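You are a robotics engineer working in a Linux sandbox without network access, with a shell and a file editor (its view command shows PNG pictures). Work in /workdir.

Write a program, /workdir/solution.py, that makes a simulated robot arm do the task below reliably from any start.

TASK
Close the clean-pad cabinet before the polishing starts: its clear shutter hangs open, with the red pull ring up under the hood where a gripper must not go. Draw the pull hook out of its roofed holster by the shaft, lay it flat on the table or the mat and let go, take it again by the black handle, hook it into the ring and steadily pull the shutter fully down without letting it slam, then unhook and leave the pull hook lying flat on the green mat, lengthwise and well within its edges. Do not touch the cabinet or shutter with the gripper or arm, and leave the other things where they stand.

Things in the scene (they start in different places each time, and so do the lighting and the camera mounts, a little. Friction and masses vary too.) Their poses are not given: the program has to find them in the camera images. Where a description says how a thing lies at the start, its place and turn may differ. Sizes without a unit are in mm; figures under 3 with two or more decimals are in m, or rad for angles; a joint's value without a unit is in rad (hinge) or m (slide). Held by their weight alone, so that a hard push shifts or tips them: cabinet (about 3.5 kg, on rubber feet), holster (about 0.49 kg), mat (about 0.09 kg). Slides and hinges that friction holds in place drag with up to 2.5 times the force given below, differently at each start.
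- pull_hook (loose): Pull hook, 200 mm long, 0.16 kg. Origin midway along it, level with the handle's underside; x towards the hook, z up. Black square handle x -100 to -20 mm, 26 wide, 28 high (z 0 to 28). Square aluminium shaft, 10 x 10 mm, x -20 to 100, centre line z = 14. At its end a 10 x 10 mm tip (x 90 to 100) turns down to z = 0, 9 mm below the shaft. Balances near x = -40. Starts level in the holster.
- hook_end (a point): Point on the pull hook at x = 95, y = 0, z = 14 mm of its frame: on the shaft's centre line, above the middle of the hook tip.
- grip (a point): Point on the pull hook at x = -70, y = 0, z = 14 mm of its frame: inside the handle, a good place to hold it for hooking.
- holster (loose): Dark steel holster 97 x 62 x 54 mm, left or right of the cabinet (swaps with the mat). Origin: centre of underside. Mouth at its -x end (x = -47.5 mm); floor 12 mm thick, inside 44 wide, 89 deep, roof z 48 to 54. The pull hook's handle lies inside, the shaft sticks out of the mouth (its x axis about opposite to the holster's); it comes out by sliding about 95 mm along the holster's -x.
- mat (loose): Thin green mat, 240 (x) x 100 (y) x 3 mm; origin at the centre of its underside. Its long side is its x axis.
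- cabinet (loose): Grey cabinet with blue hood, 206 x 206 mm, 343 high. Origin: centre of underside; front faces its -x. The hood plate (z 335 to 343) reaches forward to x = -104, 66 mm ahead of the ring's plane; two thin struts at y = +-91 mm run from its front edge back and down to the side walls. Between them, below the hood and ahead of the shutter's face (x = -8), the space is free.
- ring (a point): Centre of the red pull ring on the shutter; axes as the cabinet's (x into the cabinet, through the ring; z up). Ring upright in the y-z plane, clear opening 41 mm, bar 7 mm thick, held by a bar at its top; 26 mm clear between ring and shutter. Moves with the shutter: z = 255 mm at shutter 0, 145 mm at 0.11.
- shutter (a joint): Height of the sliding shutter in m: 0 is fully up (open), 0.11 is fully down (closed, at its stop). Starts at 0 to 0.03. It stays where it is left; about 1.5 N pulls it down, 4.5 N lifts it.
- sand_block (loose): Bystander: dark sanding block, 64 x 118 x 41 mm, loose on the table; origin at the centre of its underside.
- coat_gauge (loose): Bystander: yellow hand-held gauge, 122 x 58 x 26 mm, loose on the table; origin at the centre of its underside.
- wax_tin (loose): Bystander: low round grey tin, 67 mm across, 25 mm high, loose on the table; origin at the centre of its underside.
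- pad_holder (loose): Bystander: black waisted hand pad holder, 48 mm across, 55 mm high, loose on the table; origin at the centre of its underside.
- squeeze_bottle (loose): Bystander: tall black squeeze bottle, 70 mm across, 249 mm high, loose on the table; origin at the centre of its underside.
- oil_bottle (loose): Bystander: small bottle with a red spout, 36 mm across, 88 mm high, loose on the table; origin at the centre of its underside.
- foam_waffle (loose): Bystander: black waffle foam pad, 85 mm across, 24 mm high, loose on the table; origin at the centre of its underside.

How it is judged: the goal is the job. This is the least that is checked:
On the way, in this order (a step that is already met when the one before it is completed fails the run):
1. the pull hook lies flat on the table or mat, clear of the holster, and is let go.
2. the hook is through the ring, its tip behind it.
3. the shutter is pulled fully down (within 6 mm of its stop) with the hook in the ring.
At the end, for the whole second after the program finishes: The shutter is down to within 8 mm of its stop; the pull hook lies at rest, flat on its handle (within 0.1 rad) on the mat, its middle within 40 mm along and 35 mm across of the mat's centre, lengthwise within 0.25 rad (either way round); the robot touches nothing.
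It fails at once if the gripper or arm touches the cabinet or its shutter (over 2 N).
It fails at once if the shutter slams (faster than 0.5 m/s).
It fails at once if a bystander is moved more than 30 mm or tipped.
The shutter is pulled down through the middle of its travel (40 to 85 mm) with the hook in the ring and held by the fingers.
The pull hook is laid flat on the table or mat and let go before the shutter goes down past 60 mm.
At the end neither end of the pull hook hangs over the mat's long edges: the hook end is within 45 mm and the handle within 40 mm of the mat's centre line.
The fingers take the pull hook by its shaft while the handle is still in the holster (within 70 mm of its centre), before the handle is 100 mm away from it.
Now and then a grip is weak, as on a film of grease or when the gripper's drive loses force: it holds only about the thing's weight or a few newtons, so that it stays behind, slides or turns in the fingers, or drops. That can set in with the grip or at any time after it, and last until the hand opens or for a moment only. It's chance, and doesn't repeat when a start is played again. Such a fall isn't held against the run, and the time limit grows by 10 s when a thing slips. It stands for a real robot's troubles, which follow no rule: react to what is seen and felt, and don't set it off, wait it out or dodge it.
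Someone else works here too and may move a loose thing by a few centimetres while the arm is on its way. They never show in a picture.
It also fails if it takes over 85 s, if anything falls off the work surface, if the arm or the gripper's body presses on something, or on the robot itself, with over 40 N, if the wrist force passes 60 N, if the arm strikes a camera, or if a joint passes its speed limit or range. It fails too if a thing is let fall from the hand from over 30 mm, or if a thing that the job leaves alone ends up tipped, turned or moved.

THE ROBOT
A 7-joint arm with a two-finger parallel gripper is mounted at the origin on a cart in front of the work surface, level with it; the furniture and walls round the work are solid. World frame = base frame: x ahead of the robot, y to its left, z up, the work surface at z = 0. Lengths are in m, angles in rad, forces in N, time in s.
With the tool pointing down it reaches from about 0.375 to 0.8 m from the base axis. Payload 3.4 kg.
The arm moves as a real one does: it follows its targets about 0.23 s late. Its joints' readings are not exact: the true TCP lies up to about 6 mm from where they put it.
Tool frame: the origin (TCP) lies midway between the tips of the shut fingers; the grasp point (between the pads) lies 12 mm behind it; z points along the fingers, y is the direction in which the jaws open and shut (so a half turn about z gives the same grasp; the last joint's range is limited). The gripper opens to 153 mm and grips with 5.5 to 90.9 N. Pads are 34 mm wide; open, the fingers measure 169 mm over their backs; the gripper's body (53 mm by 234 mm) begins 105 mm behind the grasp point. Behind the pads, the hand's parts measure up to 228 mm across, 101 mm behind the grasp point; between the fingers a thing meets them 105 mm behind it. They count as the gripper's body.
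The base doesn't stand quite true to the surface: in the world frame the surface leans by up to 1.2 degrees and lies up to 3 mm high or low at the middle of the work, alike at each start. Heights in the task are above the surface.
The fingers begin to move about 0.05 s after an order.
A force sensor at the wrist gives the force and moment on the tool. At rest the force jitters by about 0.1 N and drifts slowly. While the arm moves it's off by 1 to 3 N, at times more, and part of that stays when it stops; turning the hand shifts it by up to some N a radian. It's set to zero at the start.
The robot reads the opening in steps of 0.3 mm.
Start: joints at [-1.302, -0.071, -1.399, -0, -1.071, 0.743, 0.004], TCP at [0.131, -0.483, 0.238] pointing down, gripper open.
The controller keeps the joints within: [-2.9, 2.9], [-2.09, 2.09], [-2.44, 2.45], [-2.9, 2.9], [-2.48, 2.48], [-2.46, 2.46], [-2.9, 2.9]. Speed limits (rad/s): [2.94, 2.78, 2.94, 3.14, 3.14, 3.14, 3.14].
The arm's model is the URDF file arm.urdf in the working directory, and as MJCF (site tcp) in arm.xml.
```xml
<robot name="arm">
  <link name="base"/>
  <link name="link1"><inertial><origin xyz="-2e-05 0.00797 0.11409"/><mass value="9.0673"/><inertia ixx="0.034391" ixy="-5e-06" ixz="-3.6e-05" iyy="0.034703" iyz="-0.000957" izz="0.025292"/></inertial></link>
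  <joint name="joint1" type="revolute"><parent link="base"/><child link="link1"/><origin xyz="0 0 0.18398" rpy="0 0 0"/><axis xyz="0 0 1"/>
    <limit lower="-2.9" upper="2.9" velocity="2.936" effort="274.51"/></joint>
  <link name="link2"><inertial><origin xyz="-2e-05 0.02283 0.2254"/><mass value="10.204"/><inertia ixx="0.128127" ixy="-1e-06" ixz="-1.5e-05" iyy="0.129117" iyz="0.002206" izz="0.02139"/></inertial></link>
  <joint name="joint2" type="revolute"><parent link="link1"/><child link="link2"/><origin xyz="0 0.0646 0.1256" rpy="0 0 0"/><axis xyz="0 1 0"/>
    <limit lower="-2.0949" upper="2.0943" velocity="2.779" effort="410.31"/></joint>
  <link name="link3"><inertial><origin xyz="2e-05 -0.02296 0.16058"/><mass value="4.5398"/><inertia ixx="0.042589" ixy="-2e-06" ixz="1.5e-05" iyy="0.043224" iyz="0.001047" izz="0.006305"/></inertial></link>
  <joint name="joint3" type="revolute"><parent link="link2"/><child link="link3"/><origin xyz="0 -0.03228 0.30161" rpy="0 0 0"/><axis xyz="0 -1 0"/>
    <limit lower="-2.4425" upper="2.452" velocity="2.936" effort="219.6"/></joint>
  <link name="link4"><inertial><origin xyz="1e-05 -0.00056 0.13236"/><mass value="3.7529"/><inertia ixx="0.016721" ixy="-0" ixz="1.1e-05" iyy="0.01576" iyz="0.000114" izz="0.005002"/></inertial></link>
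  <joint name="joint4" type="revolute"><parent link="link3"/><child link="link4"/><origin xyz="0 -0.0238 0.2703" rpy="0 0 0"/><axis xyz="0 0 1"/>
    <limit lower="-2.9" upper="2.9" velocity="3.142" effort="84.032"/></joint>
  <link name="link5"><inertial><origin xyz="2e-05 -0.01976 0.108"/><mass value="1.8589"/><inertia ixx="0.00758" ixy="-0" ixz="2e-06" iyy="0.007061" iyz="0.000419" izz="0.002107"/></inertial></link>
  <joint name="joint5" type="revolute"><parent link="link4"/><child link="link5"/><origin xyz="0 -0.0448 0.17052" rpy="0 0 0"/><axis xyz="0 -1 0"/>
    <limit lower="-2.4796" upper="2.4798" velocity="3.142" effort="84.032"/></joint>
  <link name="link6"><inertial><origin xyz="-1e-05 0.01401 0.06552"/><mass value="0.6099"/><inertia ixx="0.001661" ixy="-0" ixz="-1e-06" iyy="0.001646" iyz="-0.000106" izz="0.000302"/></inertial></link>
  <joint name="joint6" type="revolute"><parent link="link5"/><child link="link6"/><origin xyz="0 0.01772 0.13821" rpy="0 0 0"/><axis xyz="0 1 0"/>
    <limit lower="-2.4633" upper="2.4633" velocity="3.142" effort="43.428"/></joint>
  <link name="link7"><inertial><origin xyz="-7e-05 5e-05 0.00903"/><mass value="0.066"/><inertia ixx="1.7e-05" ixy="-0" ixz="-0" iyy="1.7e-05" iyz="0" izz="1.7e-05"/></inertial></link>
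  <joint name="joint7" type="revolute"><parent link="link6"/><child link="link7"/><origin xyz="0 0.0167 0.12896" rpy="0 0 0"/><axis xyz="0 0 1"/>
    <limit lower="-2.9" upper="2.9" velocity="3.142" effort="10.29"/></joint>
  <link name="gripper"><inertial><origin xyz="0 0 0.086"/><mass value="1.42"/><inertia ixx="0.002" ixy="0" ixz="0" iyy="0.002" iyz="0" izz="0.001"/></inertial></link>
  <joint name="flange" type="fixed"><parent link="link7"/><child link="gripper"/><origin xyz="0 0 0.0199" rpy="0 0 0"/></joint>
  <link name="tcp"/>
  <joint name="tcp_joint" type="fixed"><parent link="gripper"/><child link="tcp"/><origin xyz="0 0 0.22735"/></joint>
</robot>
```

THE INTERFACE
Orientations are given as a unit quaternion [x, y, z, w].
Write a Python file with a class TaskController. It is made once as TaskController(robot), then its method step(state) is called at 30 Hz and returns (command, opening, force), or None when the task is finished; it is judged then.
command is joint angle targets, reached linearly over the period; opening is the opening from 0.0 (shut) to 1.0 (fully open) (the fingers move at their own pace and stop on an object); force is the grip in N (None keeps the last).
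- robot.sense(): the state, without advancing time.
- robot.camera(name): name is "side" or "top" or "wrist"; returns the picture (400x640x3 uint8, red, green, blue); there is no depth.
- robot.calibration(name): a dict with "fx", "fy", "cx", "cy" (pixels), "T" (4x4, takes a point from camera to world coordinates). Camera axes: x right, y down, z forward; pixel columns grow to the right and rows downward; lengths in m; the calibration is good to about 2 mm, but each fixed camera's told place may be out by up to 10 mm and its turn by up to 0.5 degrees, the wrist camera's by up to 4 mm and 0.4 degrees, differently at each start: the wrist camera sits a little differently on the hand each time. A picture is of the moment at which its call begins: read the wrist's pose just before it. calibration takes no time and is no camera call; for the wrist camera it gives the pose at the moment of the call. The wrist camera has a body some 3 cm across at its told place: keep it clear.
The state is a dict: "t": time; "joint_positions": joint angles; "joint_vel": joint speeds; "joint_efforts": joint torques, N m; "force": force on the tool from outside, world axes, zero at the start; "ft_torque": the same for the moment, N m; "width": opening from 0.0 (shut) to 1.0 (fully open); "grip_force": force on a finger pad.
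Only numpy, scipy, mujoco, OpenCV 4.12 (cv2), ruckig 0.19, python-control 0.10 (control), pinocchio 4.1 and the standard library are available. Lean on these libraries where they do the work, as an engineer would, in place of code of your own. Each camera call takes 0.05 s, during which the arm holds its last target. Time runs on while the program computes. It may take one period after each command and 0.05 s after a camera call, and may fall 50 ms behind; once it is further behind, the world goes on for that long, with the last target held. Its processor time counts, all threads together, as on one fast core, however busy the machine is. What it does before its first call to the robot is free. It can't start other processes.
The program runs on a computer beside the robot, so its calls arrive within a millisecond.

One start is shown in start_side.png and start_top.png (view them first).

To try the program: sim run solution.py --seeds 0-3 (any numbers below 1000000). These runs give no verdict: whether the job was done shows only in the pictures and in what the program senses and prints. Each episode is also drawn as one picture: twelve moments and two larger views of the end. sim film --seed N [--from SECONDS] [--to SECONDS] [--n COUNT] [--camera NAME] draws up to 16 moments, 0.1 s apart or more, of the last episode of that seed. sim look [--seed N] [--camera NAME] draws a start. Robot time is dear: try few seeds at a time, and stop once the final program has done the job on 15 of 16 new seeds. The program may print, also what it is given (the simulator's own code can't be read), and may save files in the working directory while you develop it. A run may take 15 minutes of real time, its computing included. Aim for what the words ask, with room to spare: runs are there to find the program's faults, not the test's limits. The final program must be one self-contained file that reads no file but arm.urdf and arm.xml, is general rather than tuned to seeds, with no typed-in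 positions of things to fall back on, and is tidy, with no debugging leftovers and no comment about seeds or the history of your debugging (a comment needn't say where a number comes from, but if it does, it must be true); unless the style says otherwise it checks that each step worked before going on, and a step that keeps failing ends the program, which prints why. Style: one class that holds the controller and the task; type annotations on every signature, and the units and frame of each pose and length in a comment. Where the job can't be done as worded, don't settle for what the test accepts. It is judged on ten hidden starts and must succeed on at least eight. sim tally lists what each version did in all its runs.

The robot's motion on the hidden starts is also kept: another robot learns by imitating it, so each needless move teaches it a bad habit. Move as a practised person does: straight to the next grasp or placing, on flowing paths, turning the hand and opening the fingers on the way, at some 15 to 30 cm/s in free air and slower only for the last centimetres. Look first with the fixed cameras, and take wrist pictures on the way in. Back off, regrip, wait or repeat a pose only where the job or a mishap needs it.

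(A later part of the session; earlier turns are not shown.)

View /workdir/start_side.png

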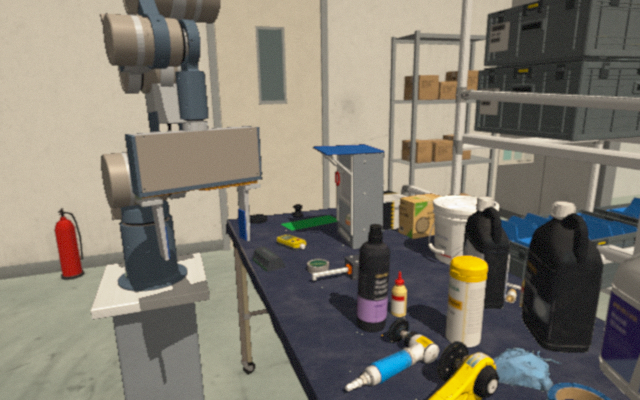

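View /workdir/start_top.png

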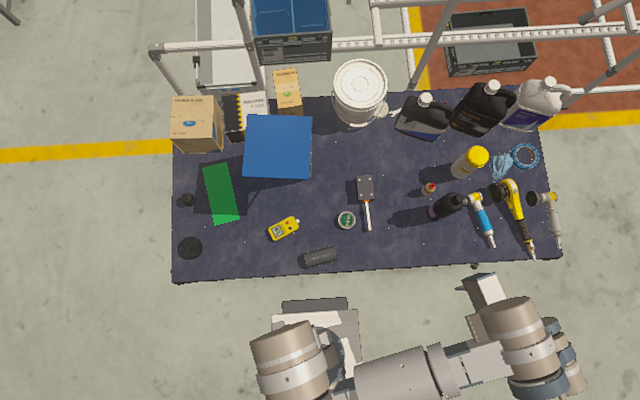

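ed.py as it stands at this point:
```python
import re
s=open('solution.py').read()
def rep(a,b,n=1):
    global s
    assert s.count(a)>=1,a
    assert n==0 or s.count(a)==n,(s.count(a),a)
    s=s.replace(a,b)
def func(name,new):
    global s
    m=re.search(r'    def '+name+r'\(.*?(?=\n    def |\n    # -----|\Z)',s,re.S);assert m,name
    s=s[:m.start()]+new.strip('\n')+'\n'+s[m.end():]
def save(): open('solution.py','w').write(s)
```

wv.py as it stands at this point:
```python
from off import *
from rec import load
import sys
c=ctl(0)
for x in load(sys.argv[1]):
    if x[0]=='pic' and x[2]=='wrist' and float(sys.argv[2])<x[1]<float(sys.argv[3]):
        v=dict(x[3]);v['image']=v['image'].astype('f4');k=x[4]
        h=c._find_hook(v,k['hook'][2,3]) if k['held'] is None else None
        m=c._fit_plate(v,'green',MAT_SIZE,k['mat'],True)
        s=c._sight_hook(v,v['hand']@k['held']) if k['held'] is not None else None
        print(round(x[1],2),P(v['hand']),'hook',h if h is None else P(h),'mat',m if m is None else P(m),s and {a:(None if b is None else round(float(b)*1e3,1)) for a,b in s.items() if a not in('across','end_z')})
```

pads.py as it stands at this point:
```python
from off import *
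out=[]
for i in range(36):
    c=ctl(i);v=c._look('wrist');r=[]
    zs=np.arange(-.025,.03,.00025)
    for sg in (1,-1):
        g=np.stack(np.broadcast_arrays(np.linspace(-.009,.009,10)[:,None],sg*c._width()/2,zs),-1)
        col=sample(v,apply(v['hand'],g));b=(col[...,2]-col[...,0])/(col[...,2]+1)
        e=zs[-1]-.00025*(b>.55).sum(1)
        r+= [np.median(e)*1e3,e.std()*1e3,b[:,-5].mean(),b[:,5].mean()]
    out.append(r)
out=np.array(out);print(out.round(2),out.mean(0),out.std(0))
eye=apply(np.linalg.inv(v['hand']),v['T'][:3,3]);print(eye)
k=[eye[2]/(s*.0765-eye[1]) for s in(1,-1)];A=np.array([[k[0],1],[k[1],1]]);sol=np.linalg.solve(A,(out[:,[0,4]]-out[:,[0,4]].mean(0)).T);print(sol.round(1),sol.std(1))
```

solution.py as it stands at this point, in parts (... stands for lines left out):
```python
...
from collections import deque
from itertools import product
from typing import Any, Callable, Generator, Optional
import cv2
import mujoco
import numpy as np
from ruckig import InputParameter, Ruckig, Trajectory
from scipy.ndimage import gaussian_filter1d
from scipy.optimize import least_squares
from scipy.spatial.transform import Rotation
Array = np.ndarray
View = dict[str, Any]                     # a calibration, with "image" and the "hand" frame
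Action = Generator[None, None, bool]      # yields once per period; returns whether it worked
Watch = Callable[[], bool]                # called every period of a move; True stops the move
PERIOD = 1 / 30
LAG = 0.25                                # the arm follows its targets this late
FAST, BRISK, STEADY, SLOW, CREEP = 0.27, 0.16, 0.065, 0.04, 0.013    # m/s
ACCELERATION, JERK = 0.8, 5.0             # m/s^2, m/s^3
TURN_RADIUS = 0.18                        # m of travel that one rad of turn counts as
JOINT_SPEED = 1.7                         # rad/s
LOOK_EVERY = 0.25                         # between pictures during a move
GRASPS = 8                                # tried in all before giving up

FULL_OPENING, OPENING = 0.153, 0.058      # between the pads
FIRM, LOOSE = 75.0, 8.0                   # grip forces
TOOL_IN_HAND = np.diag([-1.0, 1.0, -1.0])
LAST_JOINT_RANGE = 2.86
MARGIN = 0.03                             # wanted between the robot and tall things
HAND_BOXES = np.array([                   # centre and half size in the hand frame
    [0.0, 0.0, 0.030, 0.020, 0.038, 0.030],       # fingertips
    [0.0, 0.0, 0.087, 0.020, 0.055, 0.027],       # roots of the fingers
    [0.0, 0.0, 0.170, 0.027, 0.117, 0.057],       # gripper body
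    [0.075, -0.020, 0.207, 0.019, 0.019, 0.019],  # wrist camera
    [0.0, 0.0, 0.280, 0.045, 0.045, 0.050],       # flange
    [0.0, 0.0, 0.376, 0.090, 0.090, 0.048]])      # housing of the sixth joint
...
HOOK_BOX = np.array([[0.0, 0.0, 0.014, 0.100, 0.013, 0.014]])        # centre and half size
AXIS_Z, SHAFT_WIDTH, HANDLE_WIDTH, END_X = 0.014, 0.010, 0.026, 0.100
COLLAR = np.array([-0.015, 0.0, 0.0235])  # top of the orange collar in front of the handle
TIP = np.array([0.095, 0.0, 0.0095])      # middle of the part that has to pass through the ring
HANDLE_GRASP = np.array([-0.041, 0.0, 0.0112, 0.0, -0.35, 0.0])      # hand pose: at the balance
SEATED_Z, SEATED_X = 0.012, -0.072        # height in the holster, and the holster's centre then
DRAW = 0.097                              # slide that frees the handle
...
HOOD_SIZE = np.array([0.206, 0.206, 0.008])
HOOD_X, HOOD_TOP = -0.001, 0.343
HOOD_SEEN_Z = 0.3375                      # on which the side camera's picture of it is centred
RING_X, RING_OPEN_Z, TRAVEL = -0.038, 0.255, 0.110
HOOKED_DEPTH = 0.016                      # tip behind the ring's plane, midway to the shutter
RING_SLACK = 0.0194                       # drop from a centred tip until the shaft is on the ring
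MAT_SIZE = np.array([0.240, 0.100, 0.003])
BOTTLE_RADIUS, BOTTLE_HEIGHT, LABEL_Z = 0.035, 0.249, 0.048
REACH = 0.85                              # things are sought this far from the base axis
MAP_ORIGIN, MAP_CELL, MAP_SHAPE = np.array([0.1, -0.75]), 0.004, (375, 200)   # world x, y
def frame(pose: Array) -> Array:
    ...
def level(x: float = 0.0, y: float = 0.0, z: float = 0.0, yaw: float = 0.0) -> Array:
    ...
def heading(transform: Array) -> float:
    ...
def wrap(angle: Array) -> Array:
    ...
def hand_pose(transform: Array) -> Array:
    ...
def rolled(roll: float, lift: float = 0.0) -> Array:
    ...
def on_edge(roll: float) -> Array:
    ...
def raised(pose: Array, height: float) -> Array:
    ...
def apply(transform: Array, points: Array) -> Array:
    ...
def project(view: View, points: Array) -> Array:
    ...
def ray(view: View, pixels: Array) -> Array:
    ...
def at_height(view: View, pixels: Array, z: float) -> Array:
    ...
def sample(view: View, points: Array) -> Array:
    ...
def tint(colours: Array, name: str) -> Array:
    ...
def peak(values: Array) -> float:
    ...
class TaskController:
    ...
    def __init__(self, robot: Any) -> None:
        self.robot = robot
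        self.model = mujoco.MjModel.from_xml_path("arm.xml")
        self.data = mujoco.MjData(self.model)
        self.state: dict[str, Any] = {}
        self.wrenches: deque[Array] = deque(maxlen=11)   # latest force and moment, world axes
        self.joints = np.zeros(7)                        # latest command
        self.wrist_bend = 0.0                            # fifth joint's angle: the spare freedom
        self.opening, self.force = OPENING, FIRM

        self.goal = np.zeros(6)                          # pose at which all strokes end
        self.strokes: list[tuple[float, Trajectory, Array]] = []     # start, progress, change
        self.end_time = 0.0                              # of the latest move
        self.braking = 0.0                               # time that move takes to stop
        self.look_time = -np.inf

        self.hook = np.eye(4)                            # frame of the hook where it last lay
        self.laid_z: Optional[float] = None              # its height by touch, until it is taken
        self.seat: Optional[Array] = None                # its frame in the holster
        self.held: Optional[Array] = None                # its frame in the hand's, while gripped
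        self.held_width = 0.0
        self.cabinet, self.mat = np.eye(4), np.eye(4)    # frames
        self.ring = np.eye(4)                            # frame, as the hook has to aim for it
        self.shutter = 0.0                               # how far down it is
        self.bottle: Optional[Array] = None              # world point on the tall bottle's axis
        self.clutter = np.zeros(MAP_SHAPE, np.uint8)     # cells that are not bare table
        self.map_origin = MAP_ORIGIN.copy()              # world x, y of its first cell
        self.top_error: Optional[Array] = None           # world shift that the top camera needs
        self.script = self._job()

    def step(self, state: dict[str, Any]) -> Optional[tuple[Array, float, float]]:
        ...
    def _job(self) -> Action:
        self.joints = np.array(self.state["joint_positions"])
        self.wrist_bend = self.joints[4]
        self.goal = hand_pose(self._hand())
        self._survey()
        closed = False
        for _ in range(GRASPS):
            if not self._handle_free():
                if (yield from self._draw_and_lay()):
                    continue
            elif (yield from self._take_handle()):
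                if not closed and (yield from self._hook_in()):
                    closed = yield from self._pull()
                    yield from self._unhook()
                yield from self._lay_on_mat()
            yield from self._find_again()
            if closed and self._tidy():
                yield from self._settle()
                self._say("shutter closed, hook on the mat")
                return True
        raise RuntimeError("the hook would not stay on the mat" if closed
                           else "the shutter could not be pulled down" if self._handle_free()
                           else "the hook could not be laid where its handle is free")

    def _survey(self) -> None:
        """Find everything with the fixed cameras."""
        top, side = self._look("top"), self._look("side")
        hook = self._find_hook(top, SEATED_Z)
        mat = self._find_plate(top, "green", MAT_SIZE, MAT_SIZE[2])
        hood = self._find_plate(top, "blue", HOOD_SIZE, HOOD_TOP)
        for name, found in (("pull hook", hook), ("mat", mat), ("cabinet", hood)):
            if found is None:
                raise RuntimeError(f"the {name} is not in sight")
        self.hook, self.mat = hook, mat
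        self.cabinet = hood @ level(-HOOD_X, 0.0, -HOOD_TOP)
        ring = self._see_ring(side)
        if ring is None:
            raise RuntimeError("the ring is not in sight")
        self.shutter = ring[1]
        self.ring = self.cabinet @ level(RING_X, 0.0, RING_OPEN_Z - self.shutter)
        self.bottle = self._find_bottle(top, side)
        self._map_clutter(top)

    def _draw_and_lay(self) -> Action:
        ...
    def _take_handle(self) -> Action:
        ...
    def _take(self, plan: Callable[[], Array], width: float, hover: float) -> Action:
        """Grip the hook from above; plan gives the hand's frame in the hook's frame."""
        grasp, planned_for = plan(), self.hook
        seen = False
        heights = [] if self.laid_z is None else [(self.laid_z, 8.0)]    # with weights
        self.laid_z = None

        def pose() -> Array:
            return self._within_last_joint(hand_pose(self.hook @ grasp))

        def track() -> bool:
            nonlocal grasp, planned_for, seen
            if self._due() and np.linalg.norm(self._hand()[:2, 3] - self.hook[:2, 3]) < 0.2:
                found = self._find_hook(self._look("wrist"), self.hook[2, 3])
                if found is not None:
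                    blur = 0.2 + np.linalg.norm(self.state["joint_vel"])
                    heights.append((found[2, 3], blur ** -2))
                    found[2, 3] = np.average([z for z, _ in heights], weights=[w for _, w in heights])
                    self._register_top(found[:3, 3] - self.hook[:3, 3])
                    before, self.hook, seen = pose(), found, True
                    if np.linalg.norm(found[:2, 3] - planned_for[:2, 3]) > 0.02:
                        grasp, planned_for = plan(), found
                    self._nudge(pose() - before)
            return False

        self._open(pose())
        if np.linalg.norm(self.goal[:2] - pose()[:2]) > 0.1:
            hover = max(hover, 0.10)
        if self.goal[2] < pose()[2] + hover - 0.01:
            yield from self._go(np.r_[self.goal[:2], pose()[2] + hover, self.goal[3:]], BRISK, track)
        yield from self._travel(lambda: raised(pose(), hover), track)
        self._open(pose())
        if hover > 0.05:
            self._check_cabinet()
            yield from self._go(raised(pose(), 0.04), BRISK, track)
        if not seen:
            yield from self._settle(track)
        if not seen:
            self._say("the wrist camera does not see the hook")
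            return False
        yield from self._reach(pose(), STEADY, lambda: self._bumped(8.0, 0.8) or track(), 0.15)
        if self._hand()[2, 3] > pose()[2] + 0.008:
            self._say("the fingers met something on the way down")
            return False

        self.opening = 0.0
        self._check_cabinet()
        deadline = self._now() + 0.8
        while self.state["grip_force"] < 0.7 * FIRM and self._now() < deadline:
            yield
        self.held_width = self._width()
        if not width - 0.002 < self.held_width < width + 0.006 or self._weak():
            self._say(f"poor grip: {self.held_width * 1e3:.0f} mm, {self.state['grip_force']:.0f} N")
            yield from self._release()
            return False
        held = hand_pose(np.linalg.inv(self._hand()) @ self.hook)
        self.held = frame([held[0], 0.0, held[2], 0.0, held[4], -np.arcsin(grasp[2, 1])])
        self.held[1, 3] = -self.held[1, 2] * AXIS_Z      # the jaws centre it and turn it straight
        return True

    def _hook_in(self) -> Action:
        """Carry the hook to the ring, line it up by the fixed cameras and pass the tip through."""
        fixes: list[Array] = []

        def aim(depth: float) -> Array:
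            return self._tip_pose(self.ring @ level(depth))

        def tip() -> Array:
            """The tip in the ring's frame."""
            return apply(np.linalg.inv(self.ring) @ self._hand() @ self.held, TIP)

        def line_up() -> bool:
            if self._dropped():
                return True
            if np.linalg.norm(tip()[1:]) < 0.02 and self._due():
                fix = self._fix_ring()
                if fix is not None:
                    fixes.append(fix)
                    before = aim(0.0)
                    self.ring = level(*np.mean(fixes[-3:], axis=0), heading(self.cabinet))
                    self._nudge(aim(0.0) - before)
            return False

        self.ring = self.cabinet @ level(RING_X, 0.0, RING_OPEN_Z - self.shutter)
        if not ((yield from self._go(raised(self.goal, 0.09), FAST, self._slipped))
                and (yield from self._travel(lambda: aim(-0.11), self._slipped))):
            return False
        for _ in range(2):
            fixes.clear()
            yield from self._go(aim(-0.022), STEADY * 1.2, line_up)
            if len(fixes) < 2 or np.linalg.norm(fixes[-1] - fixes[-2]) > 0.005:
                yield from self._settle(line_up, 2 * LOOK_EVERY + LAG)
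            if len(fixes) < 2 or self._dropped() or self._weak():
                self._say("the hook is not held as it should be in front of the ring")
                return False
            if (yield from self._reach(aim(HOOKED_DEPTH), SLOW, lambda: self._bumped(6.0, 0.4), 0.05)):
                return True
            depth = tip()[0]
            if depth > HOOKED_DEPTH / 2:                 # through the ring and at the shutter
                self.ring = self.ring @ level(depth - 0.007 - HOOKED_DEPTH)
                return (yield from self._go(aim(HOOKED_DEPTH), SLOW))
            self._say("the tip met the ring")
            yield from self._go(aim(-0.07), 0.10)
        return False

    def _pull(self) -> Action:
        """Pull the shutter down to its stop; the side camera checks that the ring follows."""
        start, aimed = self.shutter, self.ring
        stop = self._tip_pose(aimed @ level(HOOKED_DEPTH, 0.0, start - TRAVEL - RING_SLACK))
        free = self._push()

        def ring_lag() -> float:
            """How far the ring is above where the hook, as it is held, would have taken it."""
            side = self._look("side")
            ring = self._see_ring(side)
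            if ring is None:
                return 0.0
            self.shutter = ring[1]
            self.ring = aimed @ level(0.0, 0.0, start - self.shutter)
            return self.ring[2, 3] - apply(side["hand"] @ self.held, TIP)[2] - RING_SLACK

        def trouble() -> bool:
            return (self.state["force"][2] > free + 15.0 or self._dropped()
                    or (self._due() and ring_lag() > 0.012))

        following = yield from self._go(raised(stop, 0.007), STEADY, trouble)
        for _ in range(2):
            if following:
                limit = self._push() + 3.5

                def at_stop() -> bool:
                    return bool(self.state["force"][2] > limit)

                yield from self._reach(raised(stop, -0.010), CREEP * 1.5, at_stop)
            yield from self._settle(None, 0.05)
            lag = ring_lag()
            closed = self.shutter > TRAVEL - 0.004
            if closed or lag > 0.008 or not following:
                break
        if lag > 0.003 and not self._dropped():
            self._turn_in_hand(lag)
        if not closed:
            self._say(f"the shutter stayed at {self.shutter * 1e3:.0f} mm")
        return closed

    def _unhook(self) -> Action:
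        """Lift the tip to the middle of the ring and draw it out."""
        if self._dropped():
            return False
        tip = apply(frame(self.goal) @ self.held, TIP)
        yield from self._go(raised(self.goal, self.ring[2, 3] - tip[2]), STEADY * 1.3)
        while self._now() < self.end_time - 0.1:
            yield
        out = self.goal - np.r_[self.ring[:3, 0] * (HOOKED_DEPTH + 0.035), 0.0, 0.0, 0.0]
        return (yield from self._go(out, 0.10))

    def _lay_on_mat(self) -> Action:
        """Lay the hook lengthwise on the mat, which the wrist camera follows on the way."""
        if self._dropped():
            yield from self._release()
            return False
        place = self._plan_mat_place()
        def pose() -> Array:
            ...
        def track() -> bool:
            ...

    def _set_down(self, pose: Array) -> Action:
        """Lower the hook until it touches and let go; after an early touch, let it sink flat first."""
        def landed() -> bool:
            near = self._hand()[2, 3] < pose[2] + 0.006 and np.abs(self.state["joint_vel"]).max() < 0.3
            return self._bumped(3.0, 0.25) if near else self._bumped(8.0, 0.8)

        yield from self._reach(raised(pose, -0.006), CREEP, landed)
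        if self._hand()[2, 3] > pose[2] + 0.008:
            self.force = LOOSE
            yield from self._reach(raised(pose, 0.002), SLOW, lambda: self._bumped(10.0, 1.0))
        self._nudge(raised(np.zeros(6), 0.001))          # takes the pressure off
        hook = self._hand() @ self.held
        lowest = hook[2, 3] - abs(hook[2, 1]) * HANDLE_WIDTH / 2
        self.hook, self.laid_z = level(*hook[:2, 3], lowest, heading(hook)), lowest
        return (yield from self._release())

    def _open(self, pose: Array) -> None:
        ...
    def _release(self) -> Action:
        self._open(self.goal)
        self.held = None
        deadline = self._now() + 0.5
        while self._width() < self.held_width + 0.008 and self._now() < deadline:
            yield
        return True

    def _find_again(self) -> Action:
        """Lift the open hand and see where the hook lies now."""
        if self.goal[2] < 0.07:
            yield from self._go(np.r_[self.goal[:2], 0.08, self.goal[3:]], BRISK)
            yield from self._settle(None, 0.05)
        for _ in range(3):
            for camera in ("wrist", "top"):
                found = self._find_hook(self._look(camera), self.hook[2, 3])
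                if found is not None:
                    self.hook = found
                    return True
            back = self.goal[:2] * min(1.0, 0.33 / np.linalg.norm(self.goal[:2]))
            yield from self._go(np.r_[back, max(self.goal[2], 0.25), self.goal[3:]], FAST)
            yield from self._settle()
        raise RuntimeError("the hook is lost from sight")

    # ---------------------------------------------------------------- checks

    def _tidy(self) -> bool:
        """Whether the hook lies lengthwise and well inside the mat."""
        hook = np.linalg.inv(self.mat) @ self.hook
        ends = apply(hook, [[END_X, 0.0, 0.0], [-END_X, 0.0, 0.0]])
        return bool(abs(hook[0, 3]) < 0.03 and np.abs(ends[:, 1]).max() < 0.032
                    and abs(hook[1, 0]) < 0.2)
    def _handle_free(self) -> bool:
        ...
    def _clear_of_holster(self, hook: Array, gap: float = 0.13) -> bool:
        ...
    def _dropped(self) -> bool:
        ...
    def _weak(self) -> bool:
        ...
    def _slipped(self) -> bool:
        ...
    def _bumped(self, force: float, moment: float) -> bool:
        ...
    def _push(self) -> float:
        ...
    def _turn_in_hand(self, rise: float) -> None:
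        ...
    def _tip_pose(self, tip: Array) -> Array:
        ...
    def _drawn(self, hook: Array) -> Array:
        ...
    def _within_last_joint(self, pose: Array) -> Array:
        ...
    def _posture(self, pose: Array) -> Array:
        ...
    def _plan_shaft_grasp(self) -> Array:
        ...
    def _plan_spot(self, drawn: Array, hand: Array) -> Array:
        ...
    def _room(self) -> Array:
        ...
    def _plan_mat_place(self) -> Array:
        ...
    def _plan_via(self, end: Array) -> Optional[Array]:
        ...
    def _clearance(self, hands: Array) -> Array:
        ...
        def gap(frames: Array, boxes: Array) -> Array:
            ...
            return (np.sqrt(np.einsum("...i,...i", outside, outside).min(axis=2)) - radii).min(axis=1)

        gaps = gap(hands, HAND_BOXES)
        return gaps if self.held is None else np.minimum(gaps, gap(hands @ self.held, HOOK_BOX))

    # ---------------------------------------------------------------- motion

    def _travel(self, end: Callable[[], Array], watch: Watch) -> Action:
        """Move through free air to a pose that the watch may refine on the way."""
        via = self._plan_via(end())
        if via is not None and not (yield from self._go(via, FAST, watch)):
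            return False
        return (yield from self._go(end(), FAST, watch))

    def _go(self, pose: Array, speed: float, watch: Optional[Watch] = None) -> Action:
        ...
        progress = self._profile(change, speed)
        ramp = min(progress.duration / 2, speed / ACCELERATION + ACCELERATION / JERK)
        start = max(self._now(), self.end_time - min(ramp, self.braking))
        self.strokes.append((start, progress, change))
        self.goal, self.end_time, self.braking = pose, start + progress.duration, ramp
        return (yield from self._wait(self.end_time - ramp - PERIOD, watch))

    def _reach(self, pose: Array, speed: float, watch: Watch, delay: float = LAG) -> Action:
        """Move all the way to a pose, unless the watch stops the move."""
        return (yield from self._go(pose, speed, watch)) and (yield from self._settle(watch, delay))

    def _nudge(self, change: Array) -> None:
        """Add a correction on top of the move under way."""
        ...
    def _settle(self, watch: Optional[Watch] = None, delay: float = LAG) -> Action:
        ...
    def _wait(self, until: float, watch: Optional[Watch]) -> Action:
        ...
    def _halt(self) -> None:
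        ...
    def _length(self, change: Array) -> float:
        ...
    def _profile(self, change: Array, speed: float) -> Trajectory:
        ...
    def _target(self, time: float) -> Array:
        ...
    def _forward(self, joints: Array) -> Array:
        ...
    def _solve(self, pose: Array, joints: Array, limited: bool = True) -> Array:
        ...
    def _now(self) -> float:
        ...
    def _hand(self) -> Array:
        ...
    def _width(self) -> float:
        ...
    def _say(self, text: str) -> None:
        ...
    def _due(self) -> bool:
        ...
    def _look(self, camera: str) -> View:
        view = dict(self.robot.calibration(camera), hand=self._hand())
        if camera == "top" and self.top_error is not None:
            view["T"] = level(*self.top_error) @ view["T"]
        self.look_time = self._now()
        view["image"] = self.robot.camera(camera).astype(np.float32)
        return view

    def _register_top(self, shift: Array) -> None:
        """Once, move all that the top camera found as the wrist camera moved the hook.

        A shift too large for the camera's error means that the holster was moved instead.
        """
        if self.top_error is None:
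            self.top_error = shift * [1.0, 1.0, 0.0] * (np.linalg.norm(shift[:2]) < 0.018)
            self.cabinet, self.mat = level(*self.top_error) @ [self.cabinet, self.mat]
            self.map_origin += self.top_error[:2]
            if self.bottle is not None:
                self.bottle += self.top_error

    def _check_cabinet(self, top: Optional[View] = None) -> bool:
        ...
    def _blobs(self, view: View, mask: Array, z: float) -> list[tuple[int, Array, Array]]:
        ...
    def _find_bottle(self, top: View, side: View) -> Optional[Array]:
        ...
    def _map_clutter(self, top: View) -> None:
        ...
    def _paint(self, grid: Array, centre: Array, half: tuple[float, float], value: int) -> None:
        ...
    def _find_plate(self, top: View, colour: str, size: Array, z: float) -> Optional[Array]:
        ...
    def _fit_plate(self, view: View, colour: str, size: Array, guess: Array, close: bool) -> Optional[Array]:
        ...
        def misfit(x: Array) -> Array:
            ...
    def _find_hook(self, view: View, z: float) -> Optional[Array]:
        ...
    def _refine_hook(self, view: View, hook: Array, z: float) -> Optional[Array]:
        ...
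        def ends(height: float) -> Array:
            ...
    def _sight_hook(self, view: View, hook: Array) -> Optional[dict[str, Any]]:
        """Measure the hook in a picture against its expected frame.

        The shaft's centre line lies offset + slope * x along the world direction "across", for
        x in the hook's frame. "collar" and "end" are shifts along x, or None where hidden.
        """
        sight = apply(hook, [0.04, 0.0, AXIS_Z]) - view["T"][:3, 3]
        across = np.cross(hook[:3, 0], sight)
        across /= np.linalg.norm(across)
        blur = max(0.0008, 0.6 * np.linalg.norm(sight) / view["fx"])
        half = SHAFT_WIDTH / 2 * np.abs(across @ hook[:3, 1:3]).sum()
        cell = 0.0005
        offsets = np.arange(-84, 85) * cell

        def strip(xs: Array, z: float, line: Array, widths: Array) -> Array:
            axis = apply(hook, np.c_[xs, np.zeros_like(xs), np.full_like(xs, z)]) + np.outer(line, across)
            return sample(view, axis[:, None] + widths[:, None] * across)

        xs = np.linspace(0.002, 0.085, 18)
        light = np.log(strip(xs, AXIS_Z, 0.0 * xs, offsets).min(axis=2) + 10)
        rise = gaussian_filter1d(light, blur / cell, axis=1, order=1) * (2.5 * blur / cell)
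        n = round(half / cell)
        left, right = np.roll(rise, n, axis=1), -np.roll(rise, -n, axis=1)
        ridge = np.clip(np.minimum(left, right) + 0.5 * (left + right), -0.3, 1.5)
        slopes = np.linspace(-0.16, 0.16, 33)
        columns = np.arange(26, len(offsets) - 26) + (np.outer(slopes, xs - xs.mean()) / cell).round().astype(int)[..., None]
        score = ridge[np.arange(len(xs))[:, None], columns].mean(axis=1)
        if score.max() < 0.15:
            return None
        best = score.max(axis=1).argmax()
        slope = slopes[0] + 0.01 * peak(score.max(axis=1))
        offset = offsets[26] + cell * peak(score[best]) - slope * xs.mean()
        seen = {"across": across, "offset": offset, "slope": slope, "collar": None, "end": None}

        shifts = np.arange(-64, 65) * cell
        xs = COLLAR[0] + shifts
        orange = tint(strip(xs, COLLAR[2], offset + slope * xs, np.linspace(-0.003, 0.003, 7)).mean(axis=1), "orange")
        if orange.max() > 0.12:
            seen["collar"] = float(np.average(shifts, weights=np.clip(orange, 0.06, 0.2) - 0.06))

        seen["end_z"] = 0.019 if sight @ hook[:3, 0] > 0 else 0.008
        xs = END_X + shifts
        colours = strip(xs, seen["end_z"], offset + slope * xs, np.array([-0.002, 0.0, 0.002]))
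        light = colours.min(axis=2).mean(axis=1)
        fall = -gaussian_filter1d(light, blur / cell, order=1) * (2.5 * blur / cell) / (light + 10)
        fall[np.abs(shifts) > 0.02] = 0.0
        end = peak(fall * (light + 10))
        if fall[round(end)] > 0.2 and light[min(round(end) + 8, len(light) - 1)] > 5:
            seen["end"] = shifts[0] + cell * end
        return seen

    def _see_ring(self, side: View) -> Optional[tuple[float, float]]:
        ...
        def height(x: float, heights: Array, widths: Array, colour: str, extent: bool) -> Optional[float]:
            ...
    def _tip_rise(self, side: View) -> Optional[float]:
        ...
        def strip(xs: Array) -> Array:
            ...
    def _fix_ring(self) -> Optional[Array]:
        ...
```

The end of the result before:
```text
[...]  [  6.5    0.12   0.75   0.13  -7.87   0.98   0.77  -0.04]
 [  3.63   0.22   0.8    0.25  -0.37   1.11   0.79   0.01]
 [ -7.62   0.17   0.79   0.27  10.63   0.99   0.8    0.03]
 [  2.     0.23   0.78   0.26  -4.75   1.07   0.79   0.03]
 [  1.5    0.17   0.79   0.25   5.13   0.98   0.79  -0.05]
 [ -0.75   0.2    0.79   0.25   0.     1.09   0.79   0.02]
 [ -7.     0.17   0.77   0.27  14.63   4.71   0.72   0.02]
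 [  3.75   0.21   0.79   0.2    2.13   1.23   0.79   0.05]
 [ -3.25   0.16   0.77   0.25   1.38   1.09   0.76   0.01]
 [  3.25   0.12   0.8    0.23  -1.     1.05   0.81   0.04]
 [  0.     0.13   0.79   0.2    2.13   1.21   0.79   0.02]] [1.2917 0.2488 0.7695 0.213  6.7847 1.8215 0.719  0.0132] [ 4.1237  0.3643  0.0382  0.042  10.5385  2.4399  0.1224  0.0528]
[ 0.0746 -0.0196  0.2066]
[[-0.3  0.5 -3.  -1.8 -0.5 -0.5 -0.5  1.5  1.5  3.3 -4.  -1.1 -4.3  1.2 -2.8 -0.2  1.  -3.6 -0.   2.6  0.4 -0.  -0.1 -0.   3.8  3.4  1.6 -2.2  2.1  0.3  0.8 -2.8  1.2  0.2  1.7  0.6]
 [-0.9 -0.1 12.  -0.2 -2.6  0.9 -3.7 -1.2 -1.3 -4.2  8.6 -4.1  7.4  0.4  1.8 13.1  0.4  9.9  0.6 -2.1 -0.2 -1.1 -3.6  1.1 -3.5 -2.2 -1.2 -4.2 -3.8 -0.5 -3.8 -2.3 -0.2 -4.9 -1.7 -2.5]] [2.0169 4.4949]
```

```bash
cd /workdir; python3 - <<'E'
import pickle,cv2,numpy as np
t=[]
for i in (0,2,10,12,15,17):
    im=pickle.load(open(f'd/s{i}.pkl','rb'))['wrist'];t.append(np.hstack([im[200:350,20:170,::-1],im[200:350,400:550,::-1]]));print(i,im[280,90],im[270,460])
cv2.imwrite('m.png',cv2.resize(np.vstack([np.hstack(t[:3]),np.hstack(t[3:])]),None,fx=2,fy=2))
E
```

View /workdir/m.png

```text
0 [14 38 76] [15 39 76]
2 [17 35 69] [49 61 83]
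10 [16 35 65] [39 51 72]
12 [15 34 63] [47 58 82]
15 [25 35 59] [30 44 65]
17 [16 32 59] [46 56 74]
```

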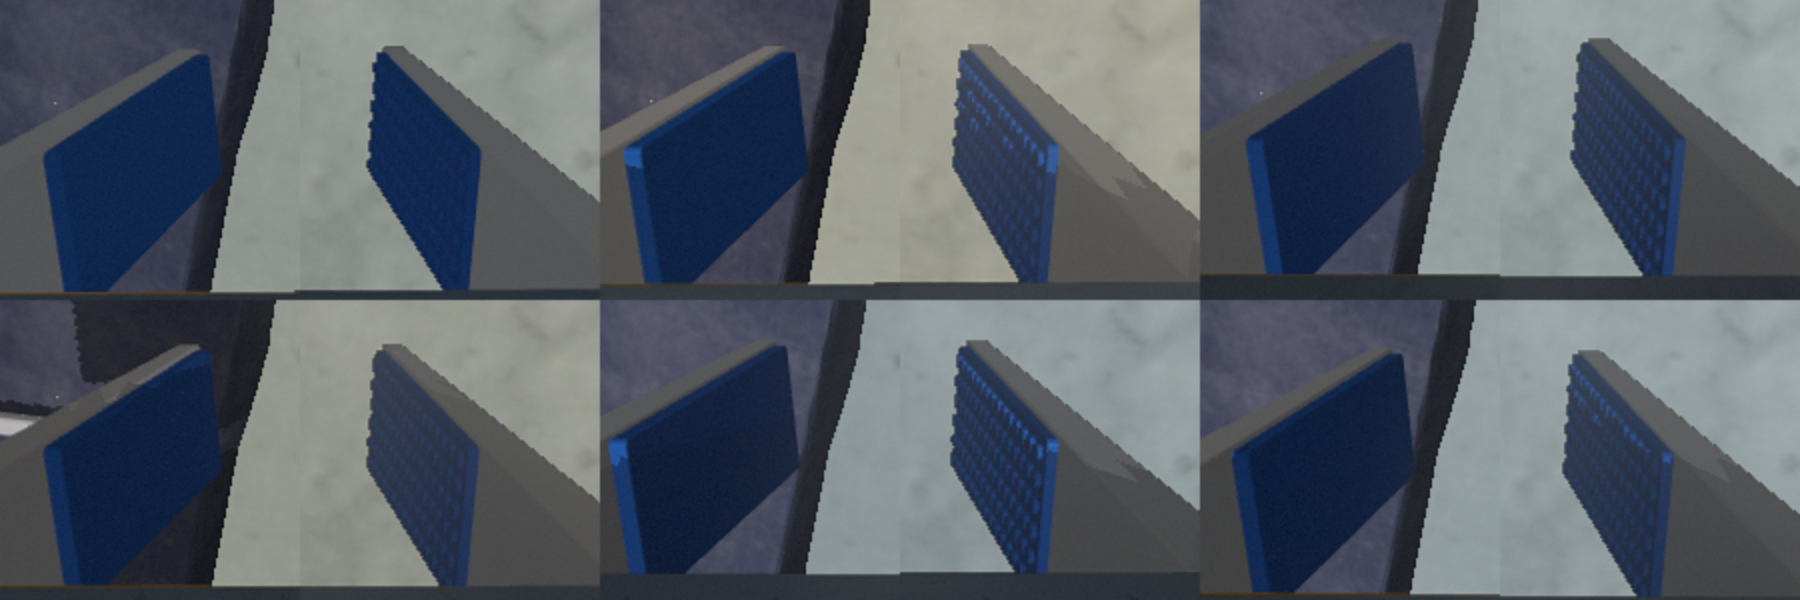

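```bash
cd /workdir; python3 - <<'E'
s=open('pads.py').read()
s=s.replace("b=(col[...,2]-col[...,0])/(col[...,2]+1)","b=tint(col,'blue')")
s=s.replace("e=zs[-1]-.00025*(b>.55).sum(1)","gr=gaussian_filter1d(b.mean(0),6,order=1)*15;e=np.array([zs[0]+.00025*peak(gr)])")
s=s.replace("e.std()*1e3","gr.max()")
open('pads.py','w').write(s)
E
python3 pads.py | tail -44
```

```text
[[ -0.19   0.35   0.56   0.19   6.33   0.48   0.57  -0.02]
 [  2.31   0.36   0.56   0.15   3.69   0.46   0.55  -0.04]
 [  6.7    0.38   0.55   0.1   -8.01   0.29   0.33  -0.08]
 [ -2.73   0.33   0.56   0.17  -0.9    0.26   0.44   0.05]
 [ -2.37   0.35   0.55   0.2    4.81   0.46   0.56  -0.04]
 [  0.99   0.36   0.59   0.2    9.1    0.45   0.59   0.02]
 [ -3.57   0.37   0.55   0.16   4.48   0.41   0.56   0.05]
 [  3.15   0.36   0.57   0.18   0.08   0.42   0.57   0.01]
 [  3.23   0.39   0.55   0.17  -0.41   0.39   0.56   0.05]
 [  4.16   0.38   0.55   0.09 -10.01   0.48   0.56  -0.08]
 [ -2.66   0.22   0.5    0.11   9.38   0.23   0.33   0.03]
 [ -5.21   0.36   0.57   0.19   6.37   0.5    0.59  -0.03]
 [ -0.73   0.34   0.55   0.11   5.31   0.25   0.29  -0.05]
 [  4.17   0.35   0.57   0.16   2.76   0.44   0.58   0.01]
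 [ -3.37   0.29   0.53   0.14  11.74   0.34   0.43  -0.02]
 [ 10.79   0.21   0.45   0.09  -9.87   0.26   0.39   0.04]
 [  3.62   0.38   0.53   0.14   3.51   0.49   0.55  -0.05]
 [  3.27   0.27   0.51   0.14   2.44   0.19   0.32   0.05]
 [  1.58   0.36   0.54   0.15   7.05   0.48   0.54  -0.07]
 [  4.57   0.35   0.56   0.13  -5.28   0.43   0.57  -0.03]
 [  1.75   0.35   0.57   0.14   3.78   0.39   0.49  -0.04]
 [  0.03   0.35   0.55   0.18   5.19   0.45   0.57  -0.02]
 [ -2.56   0.36   0.56   0.19   3.53   0.4    0.57   0.06]
 [  2.04   0.37   0.53   0.14   7.37   0.5    0.55  -0.09]
 [  5.99   0.34   0.55   0.13 -11.17   0.38   0.57   0.03]
 [  6.53   0.36   0.56   0.09  -8.3    0.47   0.56  -0.05]
 [  3.58   0.35   0.58   0.18  -0.58   0.45   0.58  -0.01]
 [ -7.69   0.35   0.57   0.2   10.55   0.46   0.58   0.  ]
 [  1.89   0.35   0.57   0.18  -5.03   0.44   0.59   0.01]
 [  1.58   0.37   0.56   0.19   5.02   0.51   0.57  -0.06]
 [ -0.79   0.34   0.58   0.17  -0.16   0.46   0.57  -0.01]
 [ -6.95   0.36   0.55   0.18  13.92   0.43   0.51  -0.02]
 [  3.79   0.34   0.56   0.14   1.29   0.42   0.57   0.02]
 [ -3.41   0.34   0.54   0.19   1.36   0.45   0.54  -0.03]
 [  3.01   0.38   0.56   0.17  -1.47   0.43   0.57  -0.  ]
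 [  0.01   0.37   0.58   0.14   1.63   0.43   0.57  -0.  ]] [ 1.0132  0.3457  0.5522  0.1549  1.9298  0.4109  0.5242 -0.0109] [3.941  0.0382 0.0255 0.0325 6.1736 0.0821 0.0848 0.0412]
[ 0.0746 -0.0196  0.2066]
[[-1.  -0.1  2.7 -0.2 -1.1 -1.2 -1.2  0.7  0.8  2.6 -1.9 -1.8 -0.9  0.4 -2.5  3.7  0.2  0.3 -0.8  1.9 -0.2 -0.7 -0.9 -0.8  3.1  2.7  0.9 -3.   1.4 -0.4  0.  -3.5  0.6 -0.7  0.9 -0.1]
 [ 0.9  1.5 -0.1 -3.4 -1.1  2.7 -1.9  0.7  0.5 -2.5  0.5 -2.3  0.2  2.3  0.9  1.8  2.2  1.6  2.3 -0.4  1.2  0.6 -1.7  2.7 -1.7 -0.3  0.7 -2.3 -2.   1.5 -1.9 -0.5  1.5 -3.  -0.  -0.7]] [1.6427 1.6905]
```

```bash
cd /workdir; cat > e9.py <<'E'
from ed import *
rep("FIRM, LOOSE =","PAD_END = 0.0013                          # the blue of the pads ends this far behind the TCP\nFIRM, LOOSE =")
rep('''        self.script = self._job()''','''        self.wrist_error = np.eye(4)                     # shift, in the hand, for the wrist camera
        self.script = self._job()''')
rep('''        """Find everything with the fixed cameras."""
''','''        """Find everything with the fixed cameras."""
        self._register_wrist()
''')
rep('''        self.look_time = self._now()
''','''        if camera == "wrist":
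            view["T"] = view["hand"] @ self.wrist_error @ np.linalg.inv(view["hand"]) @ view["T"]
        self.look_time = self._now()
''')
rep('''    def _register_top(''','''    def _register_wrist(self) -> None:
        """Correct the wrist camera's told place by where it sees the ends of the open pads."""
        view = self._look("wrist")
        eye = apply(np.linalg.inv(view["hand"]), view["T"][:3, 3])
        zs = np.arange(-0.025, 0.025, 0.00025)
        leverage, misses = [], []
        for y in (self._width() / 2, -self._width() / 2):
            grid = np.stack(np.broadcast_arrays(np.linspace(-0.009, 0.009, 10)[:, None], y, zs), axis=-1)
            blue = tint(sample(view, apply(view["hand"], grid)), "blue").mean(axis=0)
            misses.append(zs[0] + 0.00025 * peak(gaussian_filter1d(blue, 6, order=1)) - PAD_END)
            leverage.append([eye[2] / (y - eye[1]), 1.0])
        error = np.linalg.solve(leverage, misses)
        if np.linalg.norm(error) < 0.007:
            self.wrist_error = level(0.0, *-error)

    def _register_top(''')
rep('''        seen["end_z"] = 0.019 if sight @ hook[:3, 0] > 0 else 0.008
''','''        beyond = apply(hook, [END_X, 0.0, 0.0]) - view["T"][:3, 3]
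        seen["end_z"] = 0.018 if beyond @ hook[:3, 0] > 0 else 0.001     # the edge that shows furthest
''')
rep('''        light = colours.min(axis=2).mean(axis=1)
        fall = -gaussian_filter1d(light, blur / cell, order=1) * (2.5 * blur / cell) / (light + 10)
        fall[np.abs(shifts) > 0.02] = 0.0
        end = peak(fall * (light + 10))
        if fall[round(end)] > 0.2 and light[min(round(end) + 8, len(light) - 1)] > 5:
''','''        low, high = colours.mean(axis=1).min(axis=1), colours.mean(axis=1).max(axis=1)
        metal = low / (low.max() + 1) - np.minimum(4 * (high - low) / (high + 10), 1.0)   # bright, grey
        fall = -gaussian_filter1d(metal, blur / cell, order=1) * (2.5 * blur / cell)
        fall[np.abs(shifts) > 0.02] = 0.0
        end = peak(fall)
        if fall[round(end)] > 0.3 and high[min(round(end) + 6, len(high) - 1)] > 5:
''')
rep('''                if not closed and (yield from self._hook_in()):
                    closed = yield from self._pull()
                    yield from self._unhook()
''','''                closed = closed or (yield from self._close())
''')
rep('''    def _hook_in(''','''    def _close(self) -> Action:
        """Hook in, pull and unhook; again if the ring got away while the hook stayed as it was held."""
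        held = self.held
        for _ in range(2):
            if not (yield from self._hook_in()):
                return False
            closed = yield from self._pull()
            yield from self._unhook()
            if closed or self.held is not held or self._dropped():
                return closed
        return False

    def _hook_in(''')
rep('''        if not ((yield from self._go(raised(self.goal, 0.09), FAST, self._slipped))
                and (yield from self._travel(lambda: aim(-0.11), self._slipped))):
            return False
''','''        if self.goal[2] < 0.07 and not (yield from self._go(raised(self.goal, 0.09), FAST, self._slipped)):
            return False
        if not (yield from self._travel(lambda: aim(-0.11), self._slipped)):
            return False
''')
rep('''        if lag > 0.003 and not self._dropped():
            self._turn_in_hand(lag)
''','''        if lag > 0.003 and not self._dropped():
            before = self.cabinet[:3, 3]
            self._check_cabinet()
            shift = self.cabinet[:3, 3] - before
            if np.linalg.norm(shift) > 0.006:
                self._say("the cabinet was moved")
                self.ring = level(*shift) @ self.ring
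            else:
                self._turn_in_hand(lag)
''')
func('_unhook','''
    def _unhook(self) -> Action:
        """Lift the tip to the middle of the ring and draw it out."""
        if self._dropped():
            return False
        tip = apply(np.linalg.inv(self.ring) @ frame(self.goal) @ self.held, TIP)
        if tip[0] > -0.003:
            yield from self._go(raised(self.goal, -tip[2]), 0.085)
            yield from self._wait(self.end_time - 0.1, None)
        out = self.goal - np.r_[self.ring[:3, 0] * (tip[0] + 0.035), 0.0, 0.0, 0.0]
        return (yield from self._go(out, 0.10))
''')
rep('''        yield from self._reach(raised(pose, -0.006), CREEP, landed)
''','''        free = self._push()
        yield from self._reach(raised(pose, -0.006), CREEP, landed)
''')
rep('''        self._nudge(raised(np.zeros(6), 0.001))          # takes the pressure off
''','''        self._nudge(raised(np.zeros(6), 0.001))          # takes the pressure off
        deadline = self._now() + 0.4
        yield
        while self.state["force"][2] > free + 15.0 and self._now() < deadline:
            yield
''')
rep('''        yield from self._reach(pose(), STEADY, lambda: self._bumped(8.0, 0.8) or track(), 0.15)
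        if self._hand()[2, 3] > pose()[2] + 0.008:
            self._say("the fingers met something on the way down")
            return False
''','''        if not (yield from self._reach(pose(), STEADY, lambda: self._bumped(8.0, 0.8) or track(), 0.15)):
            if self._hand()[2, 3] > pose()[2] + 0.008:
                self._say("the fingers met something on the way down")
                return False
            yield from self._reach(raised(self.goal, 0.003), SLOW, lambda: False)
''')
func('_find_again','''
    def _find_again(self) -> Action:
        """Lift the open hand and see where the hook lies now; step back if it is not in view."""
        if self.goal[2] < 0.07:
            yield from self._reach(np.r_[self.goal[:2], 0.08, self.goal[3:]], BRISK, None, 0.05)
        for height, radius in ((0.17, 1.0), (0.27, 0.30), (None, None)):
            for camera in ("wrist", "top"):
                found = self._find_hook(self._look(camera), self.hook[2, 3])
                if found is not None:
                    self.hook = found
                    return True
            if height is not None:
                back = self.goal[:2] * min(1.0, radius / np.linalg.norm(self.goal[:2]))
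                view = np.r_[back, max(self.goal[2], height), self.goal[3], HANDLE_GRASP[4:]]
                if self._clearance(frame(view)[None])[0] > MARGIN / 2:
                    yield from self._travel(lambda: view, lambda: False)
                    yield from self._settle(None, 0.1)
        raise RuntimeError("the hook is lost from sight")
''')
rep("speed: float, watch: Watch, delay: float = LAG)","speed: float, watch: Optional[Watch] = None, delay: float = LAG)")
rep("SLOW, lambda: False)","SLOW)")
rep("end: Callable[[], Array], watch: Watch)","end: Callable[[], Array], watch: Optional[Watch] = None)")
rep("lambda: view, lambda: False)","lambda: view)")
save()
E
python3 e9.py; python3 off.py | grep -c hook; for r in 19928584 20014135 19928581; do python3 wv.py $r 0 30 | grep -v "hook None mat None None" | grep -v "'end': None" | cut -c1-170| grep -v "hook None mat \["; done
```

```text
36
2.3 [ 481.8 -293.7  147.2 -167.1] hook [ 549.5 -298.2    2.2 -178.5] mat None None
2.58 [ 526.6 -279.   117.5 -172.6] hook [ 549.1 -298.     3.7 -178.5] mat None None
2.87 [ 519.5 -282.7   77.5 -171.6] hook [ 549.5 -297.9    3.5 -178.5] mat None None
3.15 [ 486.2 -294.9   47.  -170.7] hook [ 549.9 -297.7    3.5 -178.5] mat None None
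3.43 [ 483.4 -298.8   32.1 -169.9] hook [ 552.7 -298.7    0.5 -178.6] mat None None
4.17 [ 479.3 -298.9   18.7 -169.9] hook None mat None {'offset': -2.6, 'slope': -9.2, 'collar': None, 'end': -5.2}
4.45 [ 477.3 -299.4   21.5 -169.7] hook None mat None {'offset': -2.4, 'slope': -11.3, 'collar': None, 'end': -5.1}
4.73 [ 449.8 -299.7   21.2 -169.9] hook None mat None {'offset': -2.4, 'slope': -11.3, 'collar': None, 'end': -5.2}
5.02 [ 413.4 -300.9   21.1 -169.9] hook None mat None {'offset': 10.4, 'slope': -147.8, 'collar': None, 'end': -5.8}
5.3 [ 384.1 -298.3   19.3 -166.6] hook None mat None {'offset': -2.2, 'slope': 3.3, 'collar': None, 'end': -4.3}
5.58 [ 372.1 -295.7   17.6 -156. ] hook None mat None {'offset': -1.9, 'slope': -0.5, 'collar': None, 'end': -4.3}
5.87 [ 365.5 -289.7   17.5 -142.8] hook None mat None {'offset': -2.0, 'slope': -0.5, 'collar': None, 'end': -4.3}
7.72 [ 365.  -290.5   75.8 -140.1] hook [ 422.9 -249.1   -9.7 -144.6] mat None None
8.0 [ 363.6 -287.9   78.2 -140.6] hook [ 421.4 -249.7   -8.  -144.4] mat None None
8.28 [ 359.8 -278.8   77.5 -142.1] hook [ 422.3 -250.1   -9.3 -144.6] mat None None
8.78 [ 395.6 -259.4   94.  -143.7] hook [ 421.8 -251.4   -8.5 -144.5] mat None None
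9.07 [ 418.2 -256.7   75.2 -144.2] hook [ 421.6 -251.5   -8.4 -144.5] mat None None
9.35 [ 408.4 -259.7   38.9 -144.6] hook [ 421.7 -251.5   -8.3 -144.5] mat None None
9.63 [ 408.2 -262.2   20.2 -144.6] hook [ 421.8 -251.4   -8.  -144.5] mat None None
9.92 [ 407.4 -261.7    2.2 -144.5] hook [ 421.8 -251.4   -8.1 -144.4] mat None None
10.62 [ 408.1 -261.6   -2.9 -144.4] hook None mat None {'offset': -1.7, 'slope': 3.8, 'collar': None, 'end': -0.3}
10.9 [ 407.3 -261.1   -1.8 -144.4] hook None mat None {'offset': -1.6, 'slope': 4.0, 'collar': 3.9, 'end': -0.3}
11.18 [ 407.4 -261.2   -0.5 -138.8] hook None mat None {'offset': -1.7, 'slope': 5.3, 'collar': 3.9, 'end': -0.2}
12.63 [ 407.6 -261.3   -3.8  -83.3] hook [ 404.6 -244.7   -8.8  -83.5] mat None None
12.92 [ 406.7 -260.7    0.3  -83.4] hook [ 404.6 -244.7   -8.2  -83.5] mat None None
13.2 [ 407.5 -261.6   27.6  -83.7] hook [ 404.5 -244.8   -8.   -83.6] mat None None
13.48 [ 405.  -246.2   44.2  -84.4] hook [ 404.6 -245.2   -8.   -83.6] mat None None
13.77 [ 399.6 -209.5   41.3  -83.2] hook [ 405.1 -245.8   -7.6  -83.4] mat None None
14.05 [ 401.6 -205.5   29.1  -83.5] hook [ 405.3 -245.8   -7.4  -83.4] mat None None
26.27 [567.7 282.7  76.4   4.5] hook [606.9 283.1   4.6   4.5] mat [605.9 284.7   3.6   4.5] None
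3.53 [520.1 203.7 128.4 162.2] hook [ 555.7  233.6   -1.3 -179.7] mat None None
3.82 [543.5 243.1 112.3 175.3] hook [ 552.5  234.1   12.1 -179.9] mat None None
4.1 [541.3 240.2  68.5 179.3] hook [ 551.8  234.    12.3 -179.8] mat None None
4.38 [ 539.3  234.7   41.3 -179.8] hook [ 552.2  234.2   11.4 -179.9] mat None None
4.67 [ 536.6  234.5   30.  -179.9] hook [ 552.3  234.3   11.3 -179.8] mat None None
5.43 [ 535.2  234.5   22.3 -179.8] hook None mat None {'offset': -3.7, 'slope': 7.7, 'collar': 4.4, 'end': -1.7}
5.72 [ 532.2  234.5   24.  -179.9] hook None mat None {'offset': -3.8, 'slope': 8.4, 'collar': 4.5, 'end': -1.7}
6.0 [ 505.4  234.3   24.8 -179.9] hook None mat None {'offset': -3.7, 'slope': 7.7, 'collar': 4.3, 'end': -1.8}
6.28 [ 469.3  234.4   25.  -179.8] hook None mat None {'offset': -3.8, 'slope': 9.6, 'collar': 4.4, 'end': -1.8}
6.57 [441.4 233.4  24.2 176.4] hook None mat None {'offset': -3.8, 'slope': 10.3, 'collar': 4.4, 'end': -1.8}
6.85 [436.  232.8  22.6 160.3] hook None mat None {'offset': -3.8, 'slope': 9.7, 'collar': 4.4, 'end': -1.8}
7.13 [436.  233.6  20.8 138.9] hook None mat None {'offset': -3.8, 'slope': 9.8, 'collar': 4.5, 'end': -1.9}
8.48 [438.  234.    9.9  88.5] hook [440.  215.2  -4.1  89. ] mat None None
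8.77 [437.  233.1  13.9  88.6] hook [440.  215.3  -4.   89. ] mat None None
9.05 [438.2 234.5  39.3  88.7] hook [440.3 215.5  -4.1  89. ] mat None None
9.33 [437.9 225.5  51.8  89.3] hook [440.3 216.3  -0.2  89.2] mat None None
9.62 [434.9 190.9  49.1  89.2] hook [439.6 216.    1.6  89. ] mat None None
9.9 [439.2 173.5  44.8  88.5] hook [439.  216.1   1.4  89.1] mat None None
27.03 [ 520.4 -291.8  129.8    3.6] hook [ 602.9 -321.7   -2.     5.1] mat [ 602.3 -335.1   -4.4    4.9] None
27.32 [ 557.6 -313.1  100.2    3.6] hook [ 602.9 -320.6   -3.6    4.9] mat [ 602.1 -334.3   -5.3    4.8] None
27.6 [ 561.7 -323.    62.     4.6] hook [ 602.8 -320.5   -3.6    5.2] mat [ 602.  -334.    -5.2    4.9] None
27.88 [ 562.3 -323.8   38.6    5. ] hook [ 603.  -320.2   -3.4    5.2] mat [ 601.5 -333.9   -4.9    4.9] None
3.33 [446.1 184.1 141.3 133.4] hook [ 559.3  327.     8.5 -177.2] mat None None
4.08 [535.7 317.5 112.6 179.4] hook [ 557.6  325.9    9.5 -177.4] mat None None
4.37 [ 539.8  324.3   75.3 -177.6] hook [ 557.4  325.8    9.4 -177.4] mat None None
4.65 [ 540.3  324.8   48.6 -177.5] hook [ 557.4  325.9    9.4 -177.4] mat None None
4.93 [ 540.5  325.3   29.5 -177.4] hook [ 557.3  325.8    6.6 -177.3] mat None None
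5.22 [ 539.8  325.    16.5 -177.4] hook [ 557.   325.    -0.  -177.4] mat None None
5.82 [ 539.8  325.    12.3 -177.4] hook None mat None {'offset': 0.9, 'slope': 3.6, 'collar': None, 'end': -0.5}
6.1 [ 537.8  324.5   12.8 -177.5] hook None mat None {'offset': 0.9, 'slope': 4.4, 'collar': None, 'end': -0.5}
6.38 [ 510.3  322.5   12.9 -177.5] hook None mat None {'offset': 0.9, 'slope': 4.5, 'collar': None, 'end': -0.5}
6.67 [ 474.   320.9   13.1 -177.5] hook None mat None {'offset': 0.9, 'slope': 4.8, 'collar': None, 'end': -0.5}
6.95 [445.3 318.2  12.7 178.9] hook None mat None {'offset': 0.9, 'slope': 4.9, 'collar': None, 'end': -0.4}
7.23 [437.4 313.1  11.5 161.9] hook None mat None {'offset': 0.9, 'slope': 4.9, 'collar': None, 'end': -0.6}
7.52 [432.1 305.1   9.5 138.4] hook None mat None {'offset': 0.7, 'slope': 7.8, 'collar': None, 'end': -0.5}
8.67 [418.1 288.6   2.4  91. ] hook [422.7 272.1 -13.1  91.4] mat None None
8.95 [423.4 288.6   4.8  91.1] hook [422.8 272.1 -12.   91.4] mat None None
9.23 [422.9 288.9  27.3  91.4] hook [423.7 271.7  -4.   91.3] mat None None
9.52 [423.6 279.1  41.7  91.7] hook [423.7 271.8  -3.7  91.3] mat None None
9.8 [422.9 253.   42.7  91.6] hook [423.2 272.2  -2.7  91.3] mat None None
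10.08 [424.8 231.3  36.6  90.8] hook [423.  272.3  -1.5  91.2] mat None None
22.93 [ 567.6 -218.7   75.6   -4.3] hook [ 606.3 -210.3   -5.6   -9.4] mat [ 605.6 -209.7   -6.    -9.4] None
```

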